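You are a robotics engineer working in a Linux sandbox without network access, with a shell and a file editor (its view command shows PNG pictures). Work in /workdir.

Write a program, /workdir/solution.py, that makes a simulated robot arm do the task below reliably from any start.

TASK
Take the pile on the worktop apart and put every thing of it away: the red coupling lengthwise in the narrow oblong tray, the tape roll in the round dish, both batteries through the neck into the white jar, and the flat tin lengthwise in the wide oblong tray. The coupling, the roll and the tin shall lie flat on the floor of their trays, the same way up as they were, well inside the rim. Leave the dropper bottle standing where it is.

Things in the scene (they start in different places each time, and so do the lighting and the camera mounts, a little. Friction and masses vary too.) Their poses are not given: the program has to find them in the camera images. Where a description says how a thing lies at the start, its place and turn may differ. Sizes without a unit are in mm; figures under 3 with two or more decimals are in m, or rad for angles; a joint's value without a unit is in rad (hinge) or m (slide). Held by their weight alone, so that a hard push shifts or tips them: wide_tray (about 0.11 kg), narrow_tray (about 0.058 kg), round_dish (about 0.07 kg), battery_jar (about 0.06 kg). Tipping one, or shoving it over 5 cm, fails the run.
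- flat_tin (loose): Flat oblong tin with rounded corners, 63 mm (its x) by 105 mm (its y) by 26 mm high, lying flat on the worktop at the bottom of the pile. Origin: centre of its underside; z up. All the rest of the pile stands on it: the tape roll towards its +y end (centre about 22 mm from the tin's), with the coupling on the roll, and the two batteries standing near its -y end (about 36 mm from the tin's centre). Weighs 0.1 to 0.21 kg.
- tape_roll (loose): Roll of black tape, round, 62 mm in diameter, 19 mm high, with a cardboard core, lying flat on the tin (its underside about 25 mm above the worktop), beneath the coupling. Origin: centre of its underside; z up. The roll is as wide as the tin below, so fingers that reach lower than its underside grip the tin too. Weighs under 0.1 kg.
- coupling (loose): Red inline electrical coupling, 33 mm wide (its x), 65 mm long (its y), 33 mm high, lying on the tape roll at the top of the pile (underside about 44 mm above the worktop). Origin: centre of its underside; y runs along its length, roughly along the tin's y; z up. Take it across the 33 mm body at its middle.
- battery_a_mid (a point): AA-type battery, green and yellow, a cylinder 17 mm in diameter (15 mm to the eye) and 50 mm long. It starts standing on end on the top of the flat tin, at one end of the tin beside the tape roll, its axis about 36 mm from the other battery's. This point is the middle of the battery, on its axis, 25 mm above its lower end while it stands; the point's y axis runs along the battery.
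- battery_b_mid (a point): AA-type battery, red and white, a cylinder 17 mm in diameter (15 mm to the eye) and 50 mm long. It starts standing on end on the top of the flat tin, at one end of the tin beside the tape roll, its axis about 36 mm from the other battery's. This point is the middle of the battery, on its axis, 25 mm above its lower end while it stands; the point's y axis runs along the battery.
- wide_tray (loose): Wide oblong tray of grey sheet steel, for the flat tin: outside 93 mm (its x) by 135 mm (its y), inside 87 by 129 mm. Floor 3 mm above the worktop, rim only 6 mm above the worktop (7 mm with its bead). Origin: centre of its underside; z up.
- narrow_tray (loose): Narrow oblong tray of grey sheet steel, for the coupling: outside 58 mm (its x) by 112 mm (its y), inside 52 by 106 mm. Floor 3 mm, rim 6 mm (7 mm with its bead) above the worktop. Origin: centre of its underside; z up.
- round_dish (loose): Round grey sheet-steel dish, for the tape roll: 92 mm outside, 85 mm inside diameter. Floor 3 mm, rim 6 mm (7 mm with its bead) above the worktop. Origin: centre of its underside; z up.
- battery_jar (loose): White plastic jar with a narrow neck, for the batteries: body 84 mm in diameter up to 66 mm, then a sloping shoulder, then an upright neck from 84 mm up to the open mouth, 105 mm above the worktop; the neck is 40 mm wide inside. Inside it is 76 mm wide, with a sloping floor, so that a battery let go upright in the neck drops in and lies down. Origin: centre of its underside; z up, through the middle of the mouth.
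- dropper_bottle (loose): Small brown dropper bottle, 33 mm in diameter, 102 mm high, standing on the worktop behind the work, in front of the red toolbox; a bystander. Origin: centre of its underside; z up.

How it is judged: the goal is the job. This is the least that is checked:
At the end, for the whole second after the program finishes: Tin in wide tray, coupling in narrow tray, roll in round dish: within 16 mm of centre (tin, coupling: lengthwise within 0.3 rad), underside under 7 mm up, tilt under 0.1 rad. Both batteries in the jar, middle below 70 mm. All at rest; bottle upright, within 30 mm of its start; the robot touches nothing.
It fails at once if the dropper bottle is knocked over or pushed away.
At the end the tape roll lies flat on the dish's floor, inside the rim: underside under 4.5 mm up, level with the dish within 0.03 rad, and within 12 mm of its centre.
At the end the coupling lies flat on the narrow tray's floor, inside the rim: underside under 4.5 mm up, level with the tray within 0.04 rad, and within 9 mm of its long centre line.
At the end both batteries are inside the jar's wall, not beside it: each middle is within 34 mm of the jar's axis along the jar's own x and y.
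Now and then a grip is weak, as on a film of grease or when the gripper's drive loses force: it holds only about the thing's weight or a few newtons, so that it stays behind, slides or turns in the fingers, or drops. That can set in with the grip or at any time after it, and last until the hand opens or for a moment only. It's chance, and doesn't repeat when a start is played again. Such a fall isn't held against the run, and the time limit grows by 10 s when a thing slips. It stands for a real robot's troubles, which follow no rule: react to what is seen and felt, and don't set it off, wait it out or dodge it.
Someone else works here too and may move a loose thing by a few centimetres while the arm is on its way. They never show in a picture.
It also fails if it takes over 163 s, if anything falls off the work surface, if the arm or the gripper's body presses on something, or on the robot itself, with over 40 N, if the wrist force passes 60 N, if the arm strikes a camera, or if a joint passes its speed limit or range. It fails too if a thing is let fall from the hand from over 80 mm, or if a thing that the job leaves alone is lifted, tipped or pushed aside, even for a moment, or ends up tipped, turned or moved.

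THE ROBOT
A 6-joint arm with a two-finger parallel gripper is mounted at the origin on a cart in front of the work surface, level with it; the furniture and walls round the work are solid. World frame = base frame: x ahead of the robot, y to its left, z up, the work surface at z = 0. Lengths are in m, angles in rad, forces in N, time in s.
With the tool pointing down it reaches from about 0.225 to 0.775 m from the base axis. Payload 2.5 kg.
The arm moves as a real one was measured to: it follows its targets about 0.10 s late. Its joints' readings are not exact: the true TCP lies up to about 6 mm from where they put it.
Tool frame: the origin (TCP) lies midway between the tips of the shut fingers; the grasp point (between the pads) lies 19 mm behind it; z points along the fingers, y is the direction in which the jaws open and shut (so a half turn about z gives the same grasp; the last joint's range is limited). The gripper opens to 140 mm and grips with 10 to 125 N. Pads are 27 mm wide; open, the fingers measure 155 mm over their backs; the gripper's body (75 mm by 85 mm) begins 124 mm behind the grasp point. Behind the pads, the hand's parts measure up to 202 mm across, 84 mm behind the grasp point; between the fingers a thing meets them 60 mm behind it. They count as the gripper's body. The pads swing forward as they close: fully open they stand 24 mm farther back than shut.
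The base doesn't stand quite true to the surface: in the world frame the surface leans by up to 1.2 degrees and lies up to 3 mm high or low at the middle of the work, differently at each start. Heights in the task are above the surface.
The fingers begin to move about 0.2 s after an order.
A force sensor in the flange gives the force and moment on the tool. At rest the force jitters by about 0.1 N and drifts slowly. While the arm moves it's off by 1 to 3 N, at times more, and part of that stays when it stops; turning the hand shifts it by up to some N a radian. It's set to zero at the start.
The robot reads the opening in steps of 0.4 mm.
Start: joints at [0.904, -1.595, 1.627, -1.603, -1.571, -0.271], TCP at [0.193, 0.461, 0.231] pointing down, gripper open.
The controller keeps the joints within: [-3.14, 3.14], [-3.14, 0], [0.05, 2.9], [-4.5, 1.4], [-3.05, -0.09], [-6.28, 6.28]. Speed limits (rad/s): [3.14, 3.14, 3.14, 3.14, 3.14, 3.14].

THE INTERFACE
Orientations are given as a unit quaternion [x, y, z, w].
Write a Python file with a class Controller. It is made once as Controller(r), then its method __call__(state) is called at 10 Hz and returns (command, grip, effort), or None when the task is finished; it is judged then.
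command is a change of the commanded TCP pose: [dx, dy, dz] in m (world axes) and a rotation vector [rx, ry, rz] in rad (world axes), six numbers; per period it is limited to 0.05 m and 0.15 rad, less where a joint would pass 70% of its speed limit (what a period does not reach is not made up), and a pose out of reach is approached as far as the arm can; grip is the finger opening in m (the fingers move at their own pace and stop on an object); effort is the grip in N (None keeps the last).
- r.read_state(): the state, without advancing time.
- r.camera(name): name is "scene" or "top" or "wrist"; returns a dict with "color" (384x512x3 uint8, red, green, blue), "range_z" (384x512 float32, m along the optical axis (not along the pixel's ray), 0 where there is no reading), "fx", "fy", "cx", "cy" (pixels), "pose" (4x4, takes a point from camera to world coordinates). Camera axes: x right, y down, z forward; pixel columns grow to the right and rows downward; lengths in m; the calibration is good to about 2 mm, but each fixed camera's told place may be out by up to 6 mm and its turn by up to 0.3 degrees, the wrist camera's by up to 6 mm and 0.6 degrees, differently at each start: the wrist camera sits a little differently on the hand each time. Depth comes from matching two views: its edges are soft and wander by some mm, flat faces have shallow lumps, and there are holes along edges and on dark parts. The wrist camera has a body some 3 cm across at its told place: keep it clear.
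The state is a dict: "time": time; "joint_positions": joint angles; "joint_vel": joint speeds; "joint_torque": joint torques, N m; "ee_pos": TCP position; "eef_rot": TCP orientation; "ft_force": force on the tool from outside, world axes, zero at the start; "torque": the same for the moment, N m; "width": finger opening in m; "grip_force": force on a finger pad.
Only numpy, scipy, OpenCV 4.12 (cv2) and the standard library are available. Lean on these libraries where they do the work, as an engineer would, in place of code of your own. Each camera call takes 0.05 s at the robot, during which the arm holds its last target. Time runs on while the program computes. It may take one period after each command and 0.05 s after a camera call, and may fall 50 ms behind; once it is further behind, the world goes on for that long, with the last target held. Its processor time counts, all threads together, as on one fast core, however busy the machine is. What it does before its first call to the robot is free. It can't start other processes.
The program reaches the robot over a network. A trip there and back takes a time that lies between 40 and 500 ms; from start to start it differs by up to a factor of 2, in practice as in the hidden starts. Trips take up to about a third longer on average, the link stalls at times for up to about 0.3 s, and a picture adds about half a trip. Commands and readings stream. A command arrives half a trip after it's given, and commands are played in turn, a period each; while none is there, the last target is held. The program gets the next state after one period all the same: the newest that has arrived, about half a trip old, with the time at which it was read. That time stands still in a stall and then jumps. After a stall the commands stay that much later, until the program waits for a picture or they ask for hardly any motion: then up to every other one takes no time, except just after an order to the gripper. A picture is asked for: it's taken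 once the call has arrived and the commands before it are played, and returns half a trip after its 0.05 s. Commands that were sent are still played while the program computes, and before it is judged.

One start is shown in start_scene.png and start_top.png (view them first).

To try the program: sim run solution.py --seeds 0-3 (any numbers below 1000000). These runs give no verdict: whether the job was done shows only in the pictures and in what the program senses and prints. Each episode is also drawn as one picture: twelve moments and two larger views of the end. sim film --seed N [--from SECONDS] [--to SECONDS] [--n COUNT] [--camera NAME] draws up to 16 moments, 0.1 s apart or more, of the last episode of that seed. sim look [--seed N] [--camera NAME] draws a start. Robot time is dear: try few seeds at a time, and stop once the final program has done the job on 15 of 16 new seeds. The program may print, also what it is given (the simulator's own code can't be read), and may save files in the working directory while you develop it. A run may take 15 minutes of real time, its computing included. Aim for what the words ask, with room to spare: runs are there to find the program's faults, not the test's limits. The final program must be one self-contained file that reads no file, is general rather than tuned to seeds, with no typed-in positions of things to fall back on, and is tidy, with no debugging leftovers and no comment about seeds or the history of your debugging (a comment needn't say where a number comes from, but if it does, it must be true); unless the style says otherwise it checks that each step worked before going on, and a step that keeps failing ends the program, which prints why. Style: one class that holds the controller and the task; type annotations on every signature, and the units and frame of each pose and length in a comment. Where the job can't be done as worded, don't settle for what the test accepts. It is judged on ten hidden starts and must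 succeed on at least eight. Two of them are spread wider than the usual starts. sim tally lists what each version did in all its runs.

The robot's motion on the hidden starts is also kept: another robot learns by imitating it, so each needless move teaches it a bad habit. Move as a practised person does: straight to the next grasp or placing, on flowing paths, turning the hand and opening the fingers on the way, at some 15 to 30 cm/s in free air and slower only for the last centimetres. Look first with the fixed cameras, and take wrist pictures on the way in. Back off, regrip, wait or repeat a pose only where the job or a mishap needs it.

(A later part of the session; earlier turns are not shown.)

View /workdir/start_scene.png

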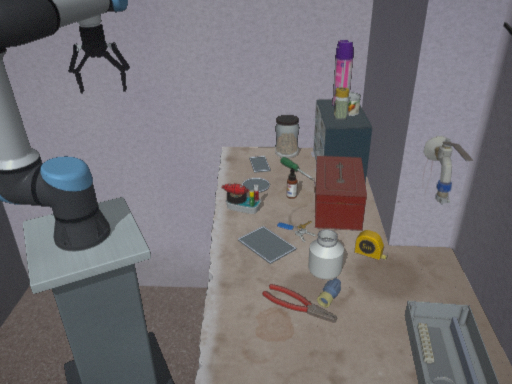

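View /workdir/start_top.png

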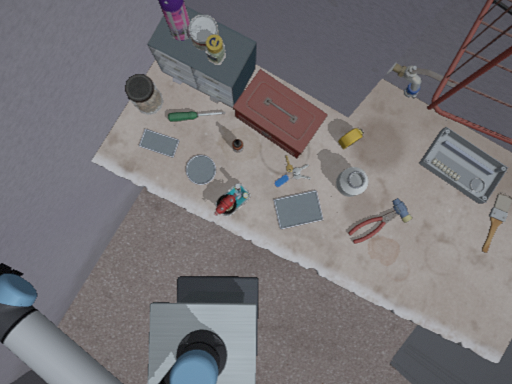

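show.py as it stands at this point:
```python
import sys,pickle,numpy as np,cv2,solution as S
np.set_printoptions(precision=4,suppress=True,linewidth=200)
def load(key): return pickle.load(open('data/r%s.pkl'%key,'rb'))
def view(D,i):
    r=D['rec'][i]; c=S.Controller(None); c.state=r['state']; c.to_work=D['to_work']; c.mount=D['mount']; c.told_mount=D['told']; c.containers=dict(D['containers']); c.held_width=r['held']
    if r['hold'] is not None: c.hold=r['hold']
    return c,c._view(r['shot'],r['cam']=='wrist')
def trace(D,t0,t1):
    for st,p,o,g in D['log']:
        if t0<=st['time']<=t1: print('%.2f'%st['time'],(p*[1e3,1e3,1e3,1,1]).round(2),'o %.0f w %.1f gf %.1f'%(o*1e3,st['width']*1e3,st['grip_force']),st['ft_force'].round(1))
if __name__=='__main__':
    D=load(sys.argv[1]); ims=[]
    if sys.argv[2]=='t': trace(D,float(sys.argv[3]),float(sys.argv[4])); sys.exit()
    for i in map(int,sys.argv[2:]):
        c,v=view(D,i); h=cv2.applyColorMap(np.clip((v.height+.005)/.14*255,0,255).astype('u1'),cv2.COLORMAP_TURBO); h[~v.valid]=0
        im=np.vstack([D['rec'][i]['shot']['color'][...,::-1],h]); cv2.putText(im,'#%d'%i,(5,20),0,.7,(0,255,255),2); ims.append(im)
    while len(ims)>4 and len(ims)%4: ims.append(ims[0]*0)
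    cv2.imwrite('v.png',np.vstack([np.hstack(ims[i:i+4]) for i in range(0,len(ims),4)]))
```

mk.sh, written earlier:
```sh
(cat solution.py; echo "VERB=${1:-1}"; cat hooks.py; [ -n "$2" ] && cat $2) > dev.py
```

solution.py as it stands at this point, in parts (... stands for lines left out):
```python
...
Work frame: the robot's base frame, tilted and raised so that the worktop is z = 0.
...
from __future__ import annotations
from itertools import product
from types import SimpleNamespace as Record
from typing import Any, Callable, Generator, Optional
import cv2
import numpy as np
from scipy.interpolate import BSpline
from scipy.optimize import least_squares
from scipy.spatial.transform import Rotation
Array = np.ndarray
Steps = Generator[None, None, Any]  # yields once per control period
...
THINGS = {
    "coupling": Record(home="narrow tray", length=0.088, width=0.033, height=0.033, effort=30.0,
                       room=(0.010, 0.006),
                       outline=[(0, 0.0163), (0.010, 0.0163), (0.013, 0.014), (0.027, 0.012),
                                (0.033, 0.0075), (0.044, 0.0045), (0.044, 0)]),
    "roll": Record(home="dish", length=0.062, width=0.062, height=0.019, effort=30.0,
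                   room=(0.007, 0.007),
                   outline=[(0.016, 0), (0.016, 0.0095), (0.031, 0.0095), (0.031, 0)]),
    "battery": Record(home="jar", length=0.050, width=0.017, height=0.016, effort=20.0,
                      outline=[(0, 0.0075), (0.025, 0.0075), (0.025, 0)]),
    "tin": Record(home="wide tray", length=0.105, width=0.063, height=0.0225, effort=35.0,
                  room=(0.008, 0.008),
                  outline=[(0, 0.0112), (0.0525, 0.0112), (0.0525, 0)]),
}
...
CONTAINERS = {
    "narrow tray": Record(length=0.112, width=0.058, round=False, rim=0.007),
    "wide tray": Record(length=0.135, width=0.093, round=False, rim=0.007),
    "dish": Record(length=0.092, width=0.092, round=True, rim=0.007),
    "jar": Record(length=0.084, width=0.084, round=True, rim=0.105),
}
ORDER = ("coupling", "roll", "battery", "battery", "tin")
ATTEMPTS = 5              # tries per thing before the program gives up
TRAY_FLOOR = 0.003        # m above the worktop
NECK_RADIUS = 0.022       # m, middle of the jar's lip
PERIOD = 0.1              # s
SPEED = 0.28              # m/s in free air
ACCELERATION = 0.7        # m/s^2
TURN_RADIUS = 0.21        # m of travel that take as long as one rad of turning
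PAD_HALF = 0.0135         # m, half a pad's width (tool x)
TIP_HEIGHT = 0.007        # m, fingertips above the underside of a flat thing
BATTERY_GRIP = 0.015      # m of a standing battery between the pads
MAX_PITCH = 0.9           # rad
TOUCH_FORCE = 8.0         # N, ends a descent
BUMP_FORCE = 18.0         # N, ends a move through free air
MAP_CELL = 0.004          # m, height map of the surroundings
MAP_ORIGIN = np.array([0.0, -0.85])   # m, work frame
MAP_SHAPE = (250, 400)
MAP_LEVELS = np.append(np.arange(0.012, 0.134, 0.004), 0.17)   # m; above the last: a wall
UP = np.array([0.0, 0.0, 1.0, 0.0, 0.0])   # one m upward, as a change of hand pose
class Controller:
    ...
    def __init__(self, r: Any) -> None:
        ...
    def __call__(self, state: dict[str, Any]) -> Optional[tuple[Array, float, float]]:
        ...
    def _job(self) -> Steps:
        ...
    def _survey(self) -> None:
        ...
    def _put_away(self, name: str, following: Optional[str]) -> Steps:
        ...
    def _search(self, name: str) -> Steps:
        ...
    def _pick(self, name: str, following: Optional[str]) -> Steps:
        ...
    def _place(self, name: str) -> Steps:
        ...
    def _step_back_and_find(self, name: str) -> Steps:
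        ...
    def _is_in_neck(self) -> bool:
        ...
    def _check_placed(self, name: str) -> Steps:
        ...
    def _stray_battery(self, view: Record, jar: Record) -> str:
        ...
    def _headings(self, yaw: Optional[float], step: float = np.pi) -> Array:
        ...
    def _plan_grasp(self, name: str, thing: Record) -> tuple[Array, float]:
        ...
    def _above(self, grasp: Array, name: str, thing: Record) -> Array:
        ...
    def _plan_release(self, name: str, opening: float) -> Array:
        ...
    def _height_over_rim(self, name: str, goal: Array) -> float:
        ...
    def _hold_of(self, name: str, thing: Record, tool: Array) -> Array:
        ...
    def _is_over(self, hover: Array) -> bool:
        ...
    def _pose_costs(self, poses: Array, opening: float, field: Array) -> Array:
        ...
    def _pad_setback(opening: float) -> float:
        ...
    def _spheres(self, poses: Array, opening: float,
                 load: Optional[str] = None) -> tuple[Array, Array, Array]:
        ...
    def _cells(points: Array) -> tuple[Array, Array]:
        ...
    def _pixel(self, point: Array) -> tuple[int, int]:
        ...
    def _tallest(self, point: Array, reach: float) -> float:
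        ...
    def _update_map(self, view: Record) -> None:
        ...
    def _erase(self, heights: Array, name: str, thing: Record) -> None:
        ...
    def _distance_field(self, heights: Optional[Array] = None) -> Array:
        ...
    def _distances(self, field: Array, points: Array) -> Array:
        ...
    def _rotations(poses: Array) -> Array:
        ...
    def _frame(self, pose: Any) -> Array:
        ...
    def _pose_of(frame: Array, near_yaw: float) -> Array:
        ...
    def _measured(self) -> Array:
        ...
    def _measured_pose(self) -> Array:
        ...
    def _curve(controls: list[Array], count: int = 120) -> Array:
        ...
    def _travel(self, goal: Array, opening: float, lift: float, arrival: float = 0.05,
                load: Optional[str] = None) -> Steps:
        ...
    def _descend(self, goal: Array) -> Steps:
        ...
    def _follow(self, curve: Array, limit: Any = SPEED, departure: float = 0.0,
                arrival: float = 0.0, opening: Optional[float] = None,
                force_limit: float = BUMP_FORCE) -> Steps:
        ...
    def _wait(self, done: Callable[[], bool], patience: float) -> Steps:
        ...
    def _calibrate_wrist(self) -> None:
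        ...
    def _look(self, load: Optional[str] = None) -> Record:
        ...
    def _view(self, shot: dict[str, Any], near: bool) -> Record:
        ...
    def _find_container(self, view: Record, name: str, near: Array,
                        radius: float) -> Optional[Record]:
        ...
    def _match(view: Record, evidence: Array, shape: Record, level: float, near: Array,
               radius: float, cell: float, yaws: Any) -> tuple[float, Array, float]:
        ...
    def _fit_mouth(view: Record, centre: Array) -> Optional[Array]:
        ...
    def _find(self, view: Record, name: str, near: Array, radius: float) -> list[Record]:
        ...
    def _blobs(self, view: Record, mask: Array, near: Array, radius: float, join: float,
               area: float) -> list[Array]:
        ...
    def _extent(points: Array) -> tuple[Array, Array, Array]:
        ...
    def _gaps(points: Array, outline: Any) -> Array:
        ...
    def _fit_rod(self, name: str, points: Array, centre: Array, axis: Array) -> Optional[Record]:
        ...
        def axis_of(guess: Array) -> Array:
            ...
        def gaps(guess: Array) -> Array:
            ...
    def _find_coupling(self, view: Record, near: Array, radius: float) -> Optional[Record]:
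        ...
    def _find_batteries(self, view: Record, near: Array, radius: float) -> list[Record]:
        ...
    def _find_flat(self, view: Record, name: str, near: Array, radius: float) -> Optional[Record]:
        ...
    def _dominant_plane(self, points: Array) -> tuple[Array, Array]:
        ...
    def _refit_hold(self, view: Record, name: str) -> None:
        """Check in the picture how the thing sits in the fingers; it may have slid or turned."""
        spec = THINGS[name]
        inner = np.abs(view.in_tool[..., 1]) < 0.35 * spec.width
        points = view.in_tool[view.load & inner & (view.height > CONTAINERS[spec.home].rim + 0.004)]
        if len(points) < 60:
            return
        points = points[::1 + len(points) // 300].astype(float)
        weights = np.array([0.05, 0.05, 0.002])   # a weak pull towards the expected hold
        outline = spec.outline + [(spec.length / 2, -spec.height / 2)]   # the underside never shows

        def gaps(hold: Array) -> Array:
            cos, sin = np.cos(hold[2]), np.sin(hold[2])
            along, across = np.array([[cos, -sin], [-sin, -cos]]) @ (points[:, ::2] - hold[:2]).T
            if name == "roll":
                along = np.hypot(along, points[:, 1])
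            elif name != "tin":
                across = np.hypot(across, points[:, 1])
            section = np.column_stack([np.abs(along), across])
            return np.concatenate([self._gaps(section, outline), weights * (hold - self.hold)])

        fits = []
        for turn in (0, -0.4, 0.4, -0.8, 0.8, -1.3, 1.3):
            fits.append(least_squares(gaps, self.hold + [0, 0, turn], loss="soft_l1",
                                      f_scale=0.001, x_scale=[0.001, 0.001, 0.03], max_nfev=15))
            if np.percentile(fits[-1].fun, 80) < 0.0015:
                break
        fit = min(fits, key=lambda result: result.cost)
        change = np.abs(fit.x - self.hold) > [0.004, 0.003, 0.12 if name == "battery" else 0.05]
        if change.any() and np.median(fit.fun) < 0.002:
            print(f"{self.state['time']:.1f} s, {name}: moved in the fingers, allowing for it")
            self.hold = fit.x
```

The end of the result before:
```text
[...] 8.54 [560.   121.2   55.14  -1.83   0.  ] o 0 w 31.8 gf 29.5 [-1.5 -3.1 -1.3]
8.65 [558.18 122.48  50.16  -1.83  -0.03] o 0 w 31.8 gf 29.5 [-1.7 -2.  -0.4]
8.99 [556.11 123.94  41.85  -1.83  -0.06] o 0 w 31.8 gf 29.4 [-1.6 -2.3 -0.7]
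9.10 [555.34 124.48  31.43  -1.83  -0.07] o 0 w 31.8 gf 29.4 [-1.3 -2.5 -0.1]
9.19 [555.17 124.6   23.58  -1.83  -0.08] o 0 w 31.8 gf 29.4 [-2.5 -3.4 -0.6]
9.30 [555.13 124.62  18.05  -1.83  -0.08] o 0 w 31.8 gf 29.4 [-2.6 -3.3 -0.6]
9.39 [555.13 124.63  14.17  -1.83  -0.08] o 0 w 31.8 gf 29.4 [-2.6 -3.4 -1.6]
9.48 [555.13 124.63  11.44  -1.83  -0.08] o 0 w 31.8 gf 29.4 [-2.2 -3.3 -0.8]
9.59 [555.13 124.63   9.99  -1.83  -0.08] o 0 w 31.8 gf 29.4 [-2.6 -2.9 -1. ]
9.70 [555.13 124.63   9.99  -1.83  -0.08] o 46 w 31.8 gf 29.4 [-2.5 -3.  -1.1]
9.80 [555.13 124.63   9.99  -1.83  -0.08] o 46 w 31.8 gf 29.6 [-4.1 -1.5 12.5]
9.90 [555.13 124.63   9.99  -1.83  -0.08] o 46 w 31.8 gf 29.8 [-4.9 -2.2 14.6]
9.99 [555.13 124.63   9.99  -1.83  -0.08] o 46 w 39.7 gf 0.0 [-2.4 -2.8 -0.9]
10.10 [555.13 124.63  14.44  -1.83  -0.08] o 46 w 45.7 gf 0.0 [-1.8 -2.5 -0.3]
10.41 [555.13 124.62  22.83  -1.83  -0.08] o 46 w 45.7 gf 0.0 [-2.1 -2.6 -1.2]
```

```bash
cd /workdir; sed -i 's/> \[0.004, 0.003, 0.12 if name == "battery" else 0.05\]/> [0.004, 0.002, 0.06]/' solution.py; sh mk.sh 1 && sim run dev.py --seeds 2-3 | grep -v descend; sim tally | tail -2
```

```text
seed 2: ran (36.84 s, 0.51 s of it while the program computed)
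  peaks (forces smoothed over 0.04 s; joint_speed as a share of its limit): {'wrist_N': 6.84, 'joint_speed': 0.3}; upsets: ['wide_tray was moved 19 mm at 2.6 s']
  printed:
      [0.0] #1 narrow tray [ 331.2 -300. ] d[-168.8 -300. ] yaw 1.208 score 0.65
      [0.0] #1 wide tray [563.8  43.8] d[63.8 43.8] yaw 1.238 score 0.64
      [0.0] #1 dish [ 502.6 -436.2] d[   2.6 -436.2] yaw 0.000 score 0.64
      [0.0] #1 jar [586.2 202.6] d[ 86.2 202.6] yaw 0.000 score 0.65
      [0.0] #1 coupling [ 549.2 -108.2   58.3] d[  49.2 -108.2   58.3] axis[-0.37 -0.93 -0.  ] tilt 0.000
      [3.5] #2 coupling [ 540.7 -108.5   59.8] d[-8.5 -0.3  1.6] axis[-0.35 -0.94 -0.01] tilt 0.009
      [4.5] #2 roll [ 540.8 -111.    34.1] d[ -8.4  -2.8 -24.2] axis[ 1. -0.  0.] tilt 0.003
      [6.7] #3 hold [ 0.     -0.0101 -0.    ] [ 0.     -0.0101 -0.    ]
      [6.7] #3 narrow tray [ 327.  -295.2] d[-4.2  4.8] yaw 1.208 score 0.44
      [8.0] #4 coupling [ 327.5 -294.8   19.2] d[ 0.5  0.4 19.2] axis[-0.34 -0.94 -0.02] tilt 0.018
      [8.0] #4 narrow tray [ 327.  -296.4] d[ 0.  -1.2] yaw 1.238 score 0.60
      [9.8] #5 roll [ 541.6 -111.2   34. ] d[ 0.8 -0.2 -0.1] axis[ 1.  0. -0.] tilt 0.006
      [10.8] #5 battery [ 545.7 -172.2   50.3] d[ -3.6 -63.9  -8. ] axis[0. 0. 1.] tilt 0.000 [ 507.9 -161.9   50.3] d[-41.4 -53.7  -8. ] axis[0. 0. 1.] tilt 0.000
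      [13.3] #6 hold [ 0.     -0.0058  0.    ] [ 0.     -0.0058  0.    ]
      [13.3] #6 dish [ 498.4 -431.4] d[-4.2  4.8] yaw 0.000 score 0.53
      [14.5] #7 roll [ 498.5 -432.2   11.7] d[ 0.1 -0.8 11.7] axis[ 1.  0. -0.] tilt 0.006
      [14.5] #7 dish [ 497.2 -433.2] d[-1.2 -1.8] yaw 0.000 score 0.62
      [16.3] #8 battery [ 545.  -172.3   50.4] d[-0.7 -0.2  0.1] axis[0. 0. 1.] tilt 0.000
      [20.1] #9 hold [ 0.      0.0101 -1.5708] [ 0.      0.0101 -1.5708]
      [20.1] #9 jar [581.9 208.4] d[-4.3  5.8] yaw 0.000 score 0.57
      [23.6] #11 battery [ 506.9 -162.2   50.5] d[-1.  -0.3  0.2] axis[0. 0. 1.] tilt 0.000
      [24.2] #11 tin [ 533.9 -133.6   11.6] d[-15.4 -25.4 -46.7] axis[ 0.23  0.97 -0.  ] tilt 0.003
      [26.8] #12 hold [ 0.      0.0101 -1.5708] [ 0.      0.0101 -1.5708]
      [26.8] #12 jar [585.4 207.9] d[ 3.5 -0.5] yaw 0.000 score 0.60
      [30.4] #14 tin [ 533.3 -133.4   11.5] d[-0.6  0.2 -0.1] axis[ 0.23  0.97 -0.  ] tilt 0.002
      [33.3] #15 hold [ 0.    -0.006 -0.   ] [ 0.    -0.006 -0.   ]
      [33.3] #15 wide tray [572.8  36.6] d[ 9.  -7.2] yaw 1.268 score 0.41
      [34.7] #16 tin [572.5  36.2  14.6] d[-0.3 -0.4 14.6] axis[0.32 0.95 0.  ] tilt 0.002
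      [34.7] #16 wide tray [572.8  35.4] d[ 0.  -1.2] yaw 1.268 score 0.55
    Everything is put away.
    key 363465 cpu top [0.13 0.06 0.05 0.05 0.05 0.05 0.04 0.04] mount [ 4.1675 -0.8147 -1.3724]
seed 3: ran (40.28 s, 0.6 s of it while the program computed)
  peaks (forces smoothed over 0.04 s; joint_speed as a share of its limit): {'wrist_N': 6.44, 'joint_speed': 0.33}; upsets: ['wide_tray was moved 25 mm at 2.3 s']
  printed:
      [0.0] #1 narrow tray [560.  121.2] d[ 60.  121.2] yaw 1.314 score 0.54
      [0.0] #1 wide tray [ 472.4 -126.2] d[ -27.6 -126.2] yaw 1.631 score 0.50
      [0.0] #1 dish [ 402.4 -330. ] d[ -97.6 -330. ] yaw 0.000 score 0.50
      [0.0] #1 jar [592.4 -30. ] d[ 92.4 -30. ] yaw 0.000 score 0.64
      [0.0] #1 coupling [ 514.  -443.6   58.3] d[  14.  -443.6   58.3] axis[-0.83  0.56 -0.  ] tilt 0.000
      [4.6] #2 coupling [ 512.  -434.3   60.1] d[-1.9  9.2  1.8] axis[-0.83  0.55 -0.05] tilt 0.054
      [5.5] #2 roll [ 509.6 -432.4   34.1] d[ -4.3  11.2 -24.2] axis[ 1. -0.  0.] tilt 0.003
      [8.9] #3 hold [ 0.     -0.0101 -0.    ] [ 0.     -0.0101 -0.    ]
      [8.9] #3 narrow tray [555.8 127.2] d[-4.2  6. ] yaw 1.314 score 0.42
      [10.1] #4 coupling [554.9 125.1  19.3] d[-0.9 -2.1 19.3] axis[-0.26 -0.97  0.01] tilt 0.010
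      [10.1] #4 narrow tray [555.8 128.4] d[0.  1.2] yaw 1.314 score 0.58
      [13.3] #5 roll [ 509.1 -432.6   34.2] d[-0.6 -0.2  0.1] axis[ 1. -0.  0.] tilt 0.003
      [14.3] #5 battery [ 474.4 -383.2   50.6] d[-39.6  60.3  -7.7] axis[0. 0. 1.] tilt 0.000
      [16.4] #6 hold [ 0.     -0.0058  0.    ] [ 0.     -0.0058  0.    ]
      [16.4] #6 dish [ 400.6 -321. ] d[-1.8  9. ] yaw 0.000 score 0.41
      [17.6] #7 roll [ 399.8 -321.1   11.7] d[-0.8 -0.1 11.7] axis[ 1. -0.  0.] tilt 0.005
      [17.6] #7 dish [ 399.4 -319.8] d[-1.2  1.2] yaw 0.000 score 0.60
      [19.0] #8 battery [ 474.7 -382.1   50.6] d[0.4 1.1 0. ] axis[0. 0. 1.] tilt 0.000 [ 451.8 -412.7   50.5] d[-22.6 -29.5  -0.1] axis[0. 0. 1.] tilt 0.000
      [22.1] #9 hold [ 0.      0.0101 -1.5708] [ 0.      0.0101 -1.5708]
      [22.1] #9 jar [592.1 -20.1] d[-0.3  9.9] yaw 0.000 score 0.55
      [25.8] #11 battery [ 451.2 -412.8   50.6] d[-0.6 -0.1  0.1] axis[0. 0. 1.] tilt 0.000
      [26.6] #11 tin [ 492.8 -417.    11.7] d[-21.1  26.6 -46.6] axis[-0.8  0.6  0. ] tilt 0.001
      [29.1] #12 hold [ 0.      0.0101 -1.5708] [ 0.      0.0101 -1.5708]
      [29.1] #12 jar [594.8 -20.5] d[ 2.7 -0.4] yaw 0.000 score 0.57
      [33.0] #14 tin [ 491.9 -418.    11.6] d[-0.9 -1.  -0.1] axis[-0.79  0.61 -0.  ] tilt 0.001
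      [36.0] #15 hold [ 0.     -0.0061 -0.    ] [ 0.     -0.0061 -0.    ]
      [36.0] #15 wide tray [456.2 -95. ] d[-16.2  31.2] yaw 1.661 score 0.25
      [36.7] #16 hold [ 0.     -0.0061 -0.    ] [ 0.     -0.0061 -0.    ]
      [36.7] #16 wide tray [456.2 -96.8] d[ 0.  -1.8] yaw 1.661 score 0.39
      [38.1] #17 tin [456.2 -97.7  14.6] d[-0.  -0.9 14.6] axis[-0.1   0.99 -0.  ] tilt 0.002
      [38.1] #17 wide tray [456.2 -95.6] d[0.  1.2] yaw 1.661 score 0.54
    Everything is put away.
    key 356065 cpu top [0.13 0.07 0.06 0.05 0.05 0.05 0.05 0.04] mount [-0.2586  0.6561  2.0773]
seed 2 drawn, picture: /workdir/pics/film_18_2.png
seed 3 drawn, picture: /workdir/pics/film_18_3.png
2 run
version 5, dev.py: 2 runs, on seeds 2-3; peak wrist force 7 N, highest fall 34 mm, largest shift of a thing to be left alone 0 mm
The program as it stands hasn't run.
```

View /workdir/pics/film_18_3.png

```bash
cd /workdir; python3 show.py 356065 9 10 12 13 15 16 17 18;
```

View /workdir/v.png

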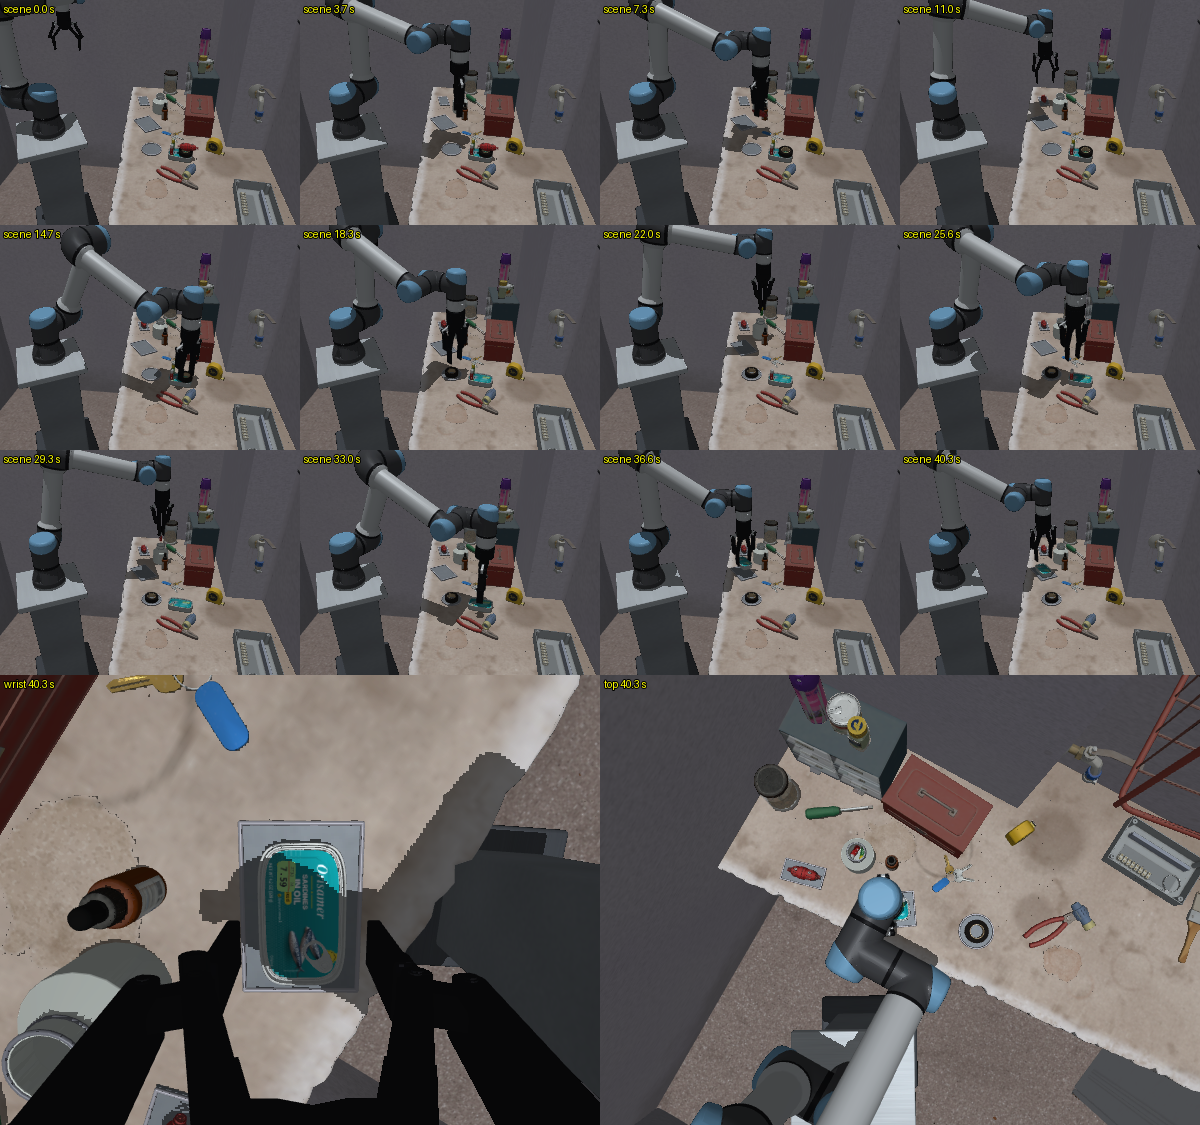

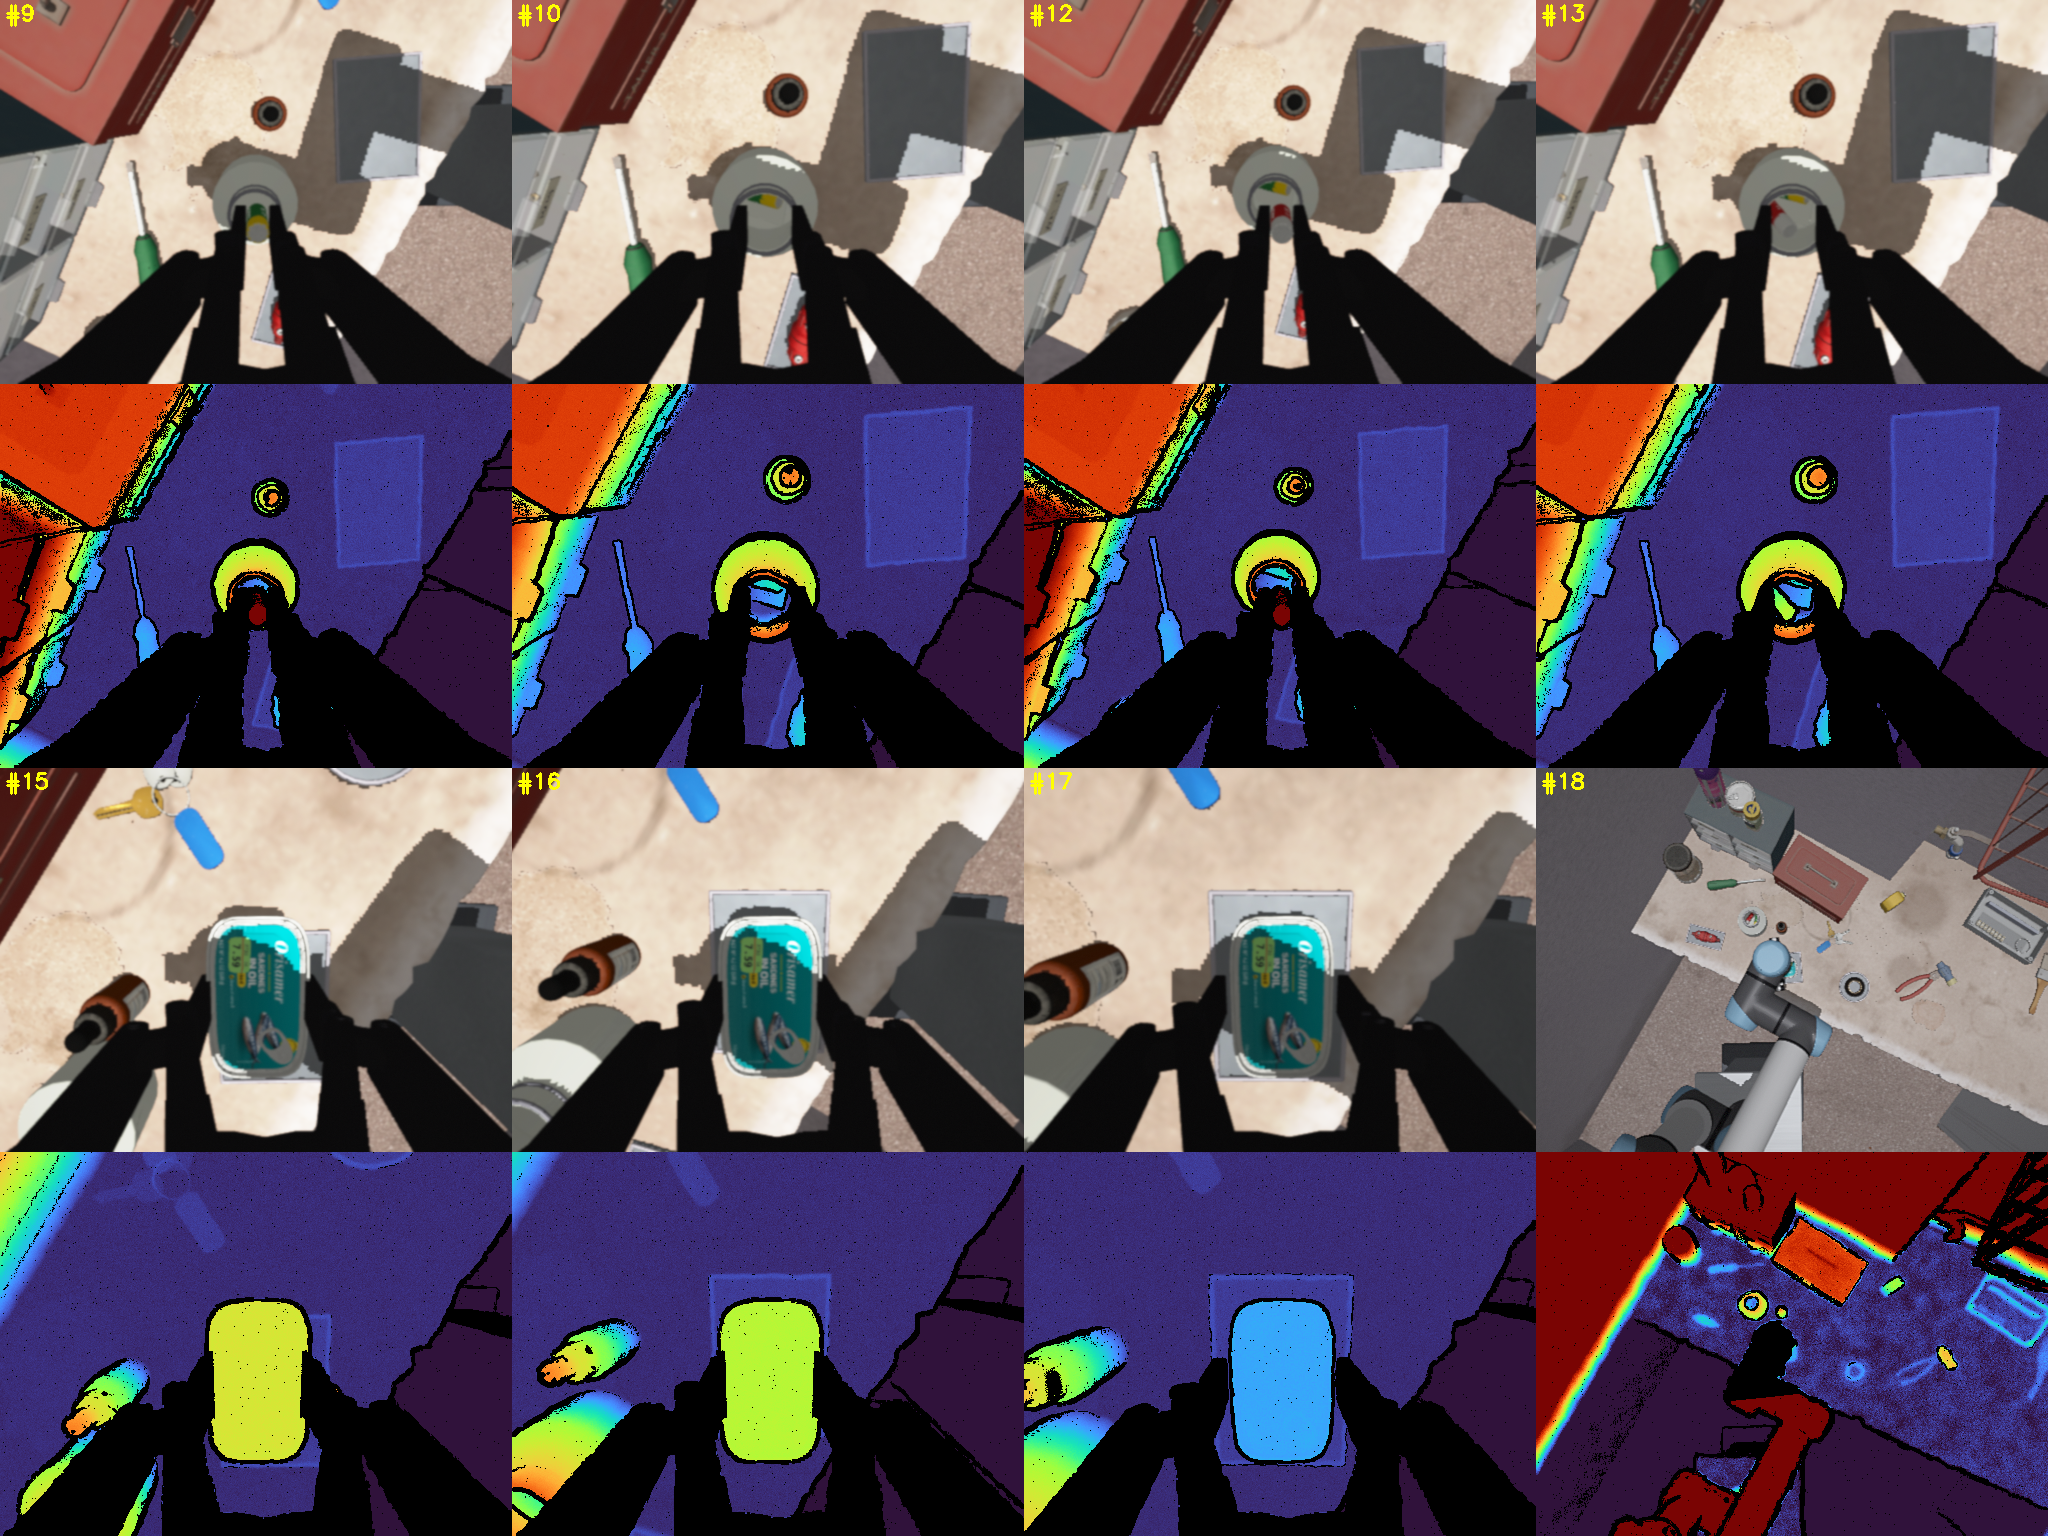

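```bash
cd /workdir; cat > off4.py <<'E'
from show import *
ims=[]
for key,ids in (('356065',(9,10,12,13)),('363465',(9,10,12,13))):
  D=load(key)
  for i in ids:
    c,v=view(D,i); j=c.containers['jar'].centre
    p=v.points[v.valid]; d=p[:,:2]-j[:2]; r=np.hypot(*d.T); m=(r<.05)&(p[:,2]<.115); p=p[m]; d=d[m]; r=r[m]
    a=np.zeros((300,250,3),'u1'); a[np.clip(299-(p[:,2]*2500).astype(int),0,299),(r*2500).astype(int)]=255
    for g in range(0,300,25): a[299-g,:,0]=255; a[:,g%250,0]=255
    k=p[:,2]<.1; k&=r<.024
    b=np.zeros((250,250),'f'); b[(125-d[k,0]*4000).astype(int),(125-d[k,1]*4000).astype(int)]=p[k,2]; b=cv2.dilate(b,np.ones((4,4)))
    ims.append(np.vstack([a,cv2.applyColorMap(np.clip(b/.08*255,0,255).astype('u1'),cv2.COLORMAP_TURBO)]))
cv2.imwrite('v.png',np.hstack(ims))
E
python3 off4.py; sim film --seed 3 --from 30.0 --to 31.1 --n 12 --camera wrist
```

View /workdir/v.png

```text
picture: /workdir/pics/part_0_3.png
```

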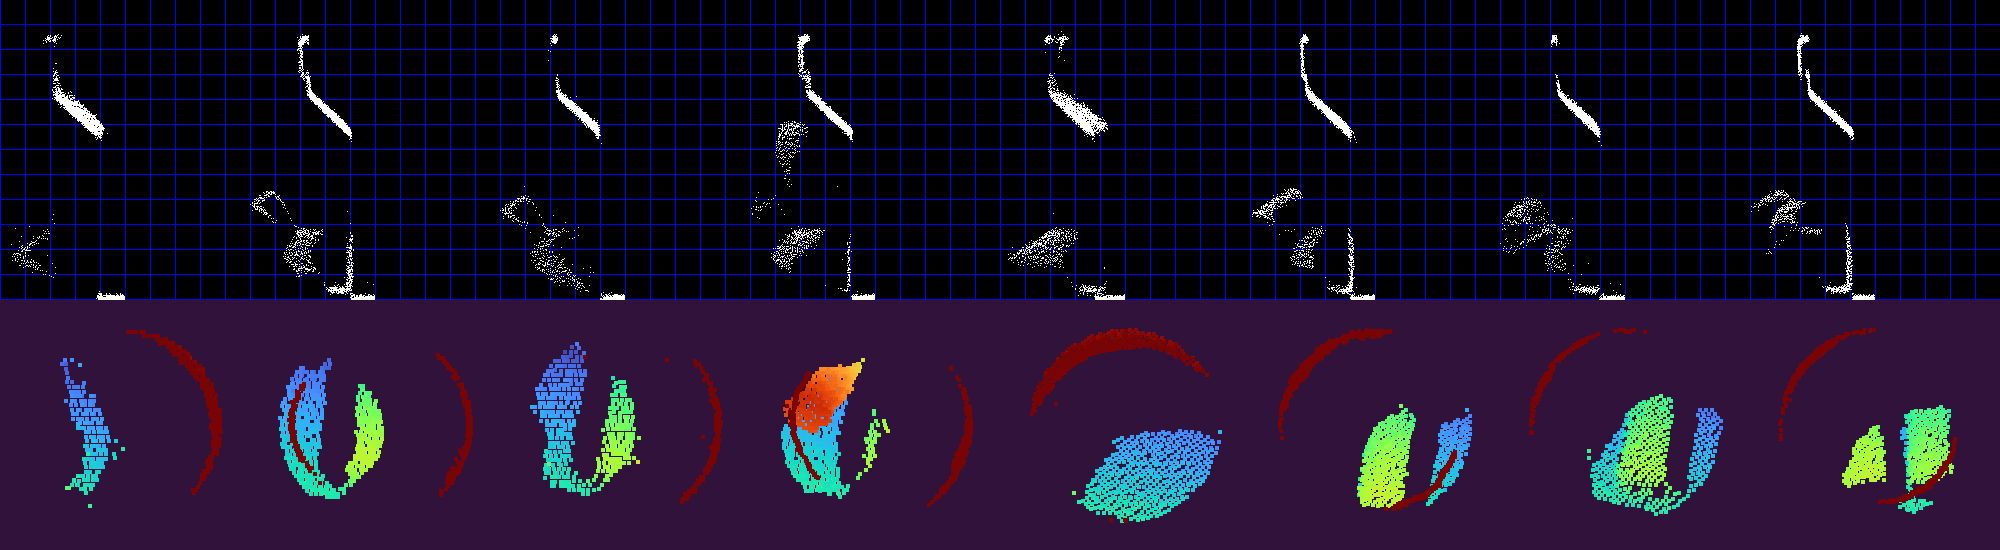

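View /workdir/pics/part_0_3.png

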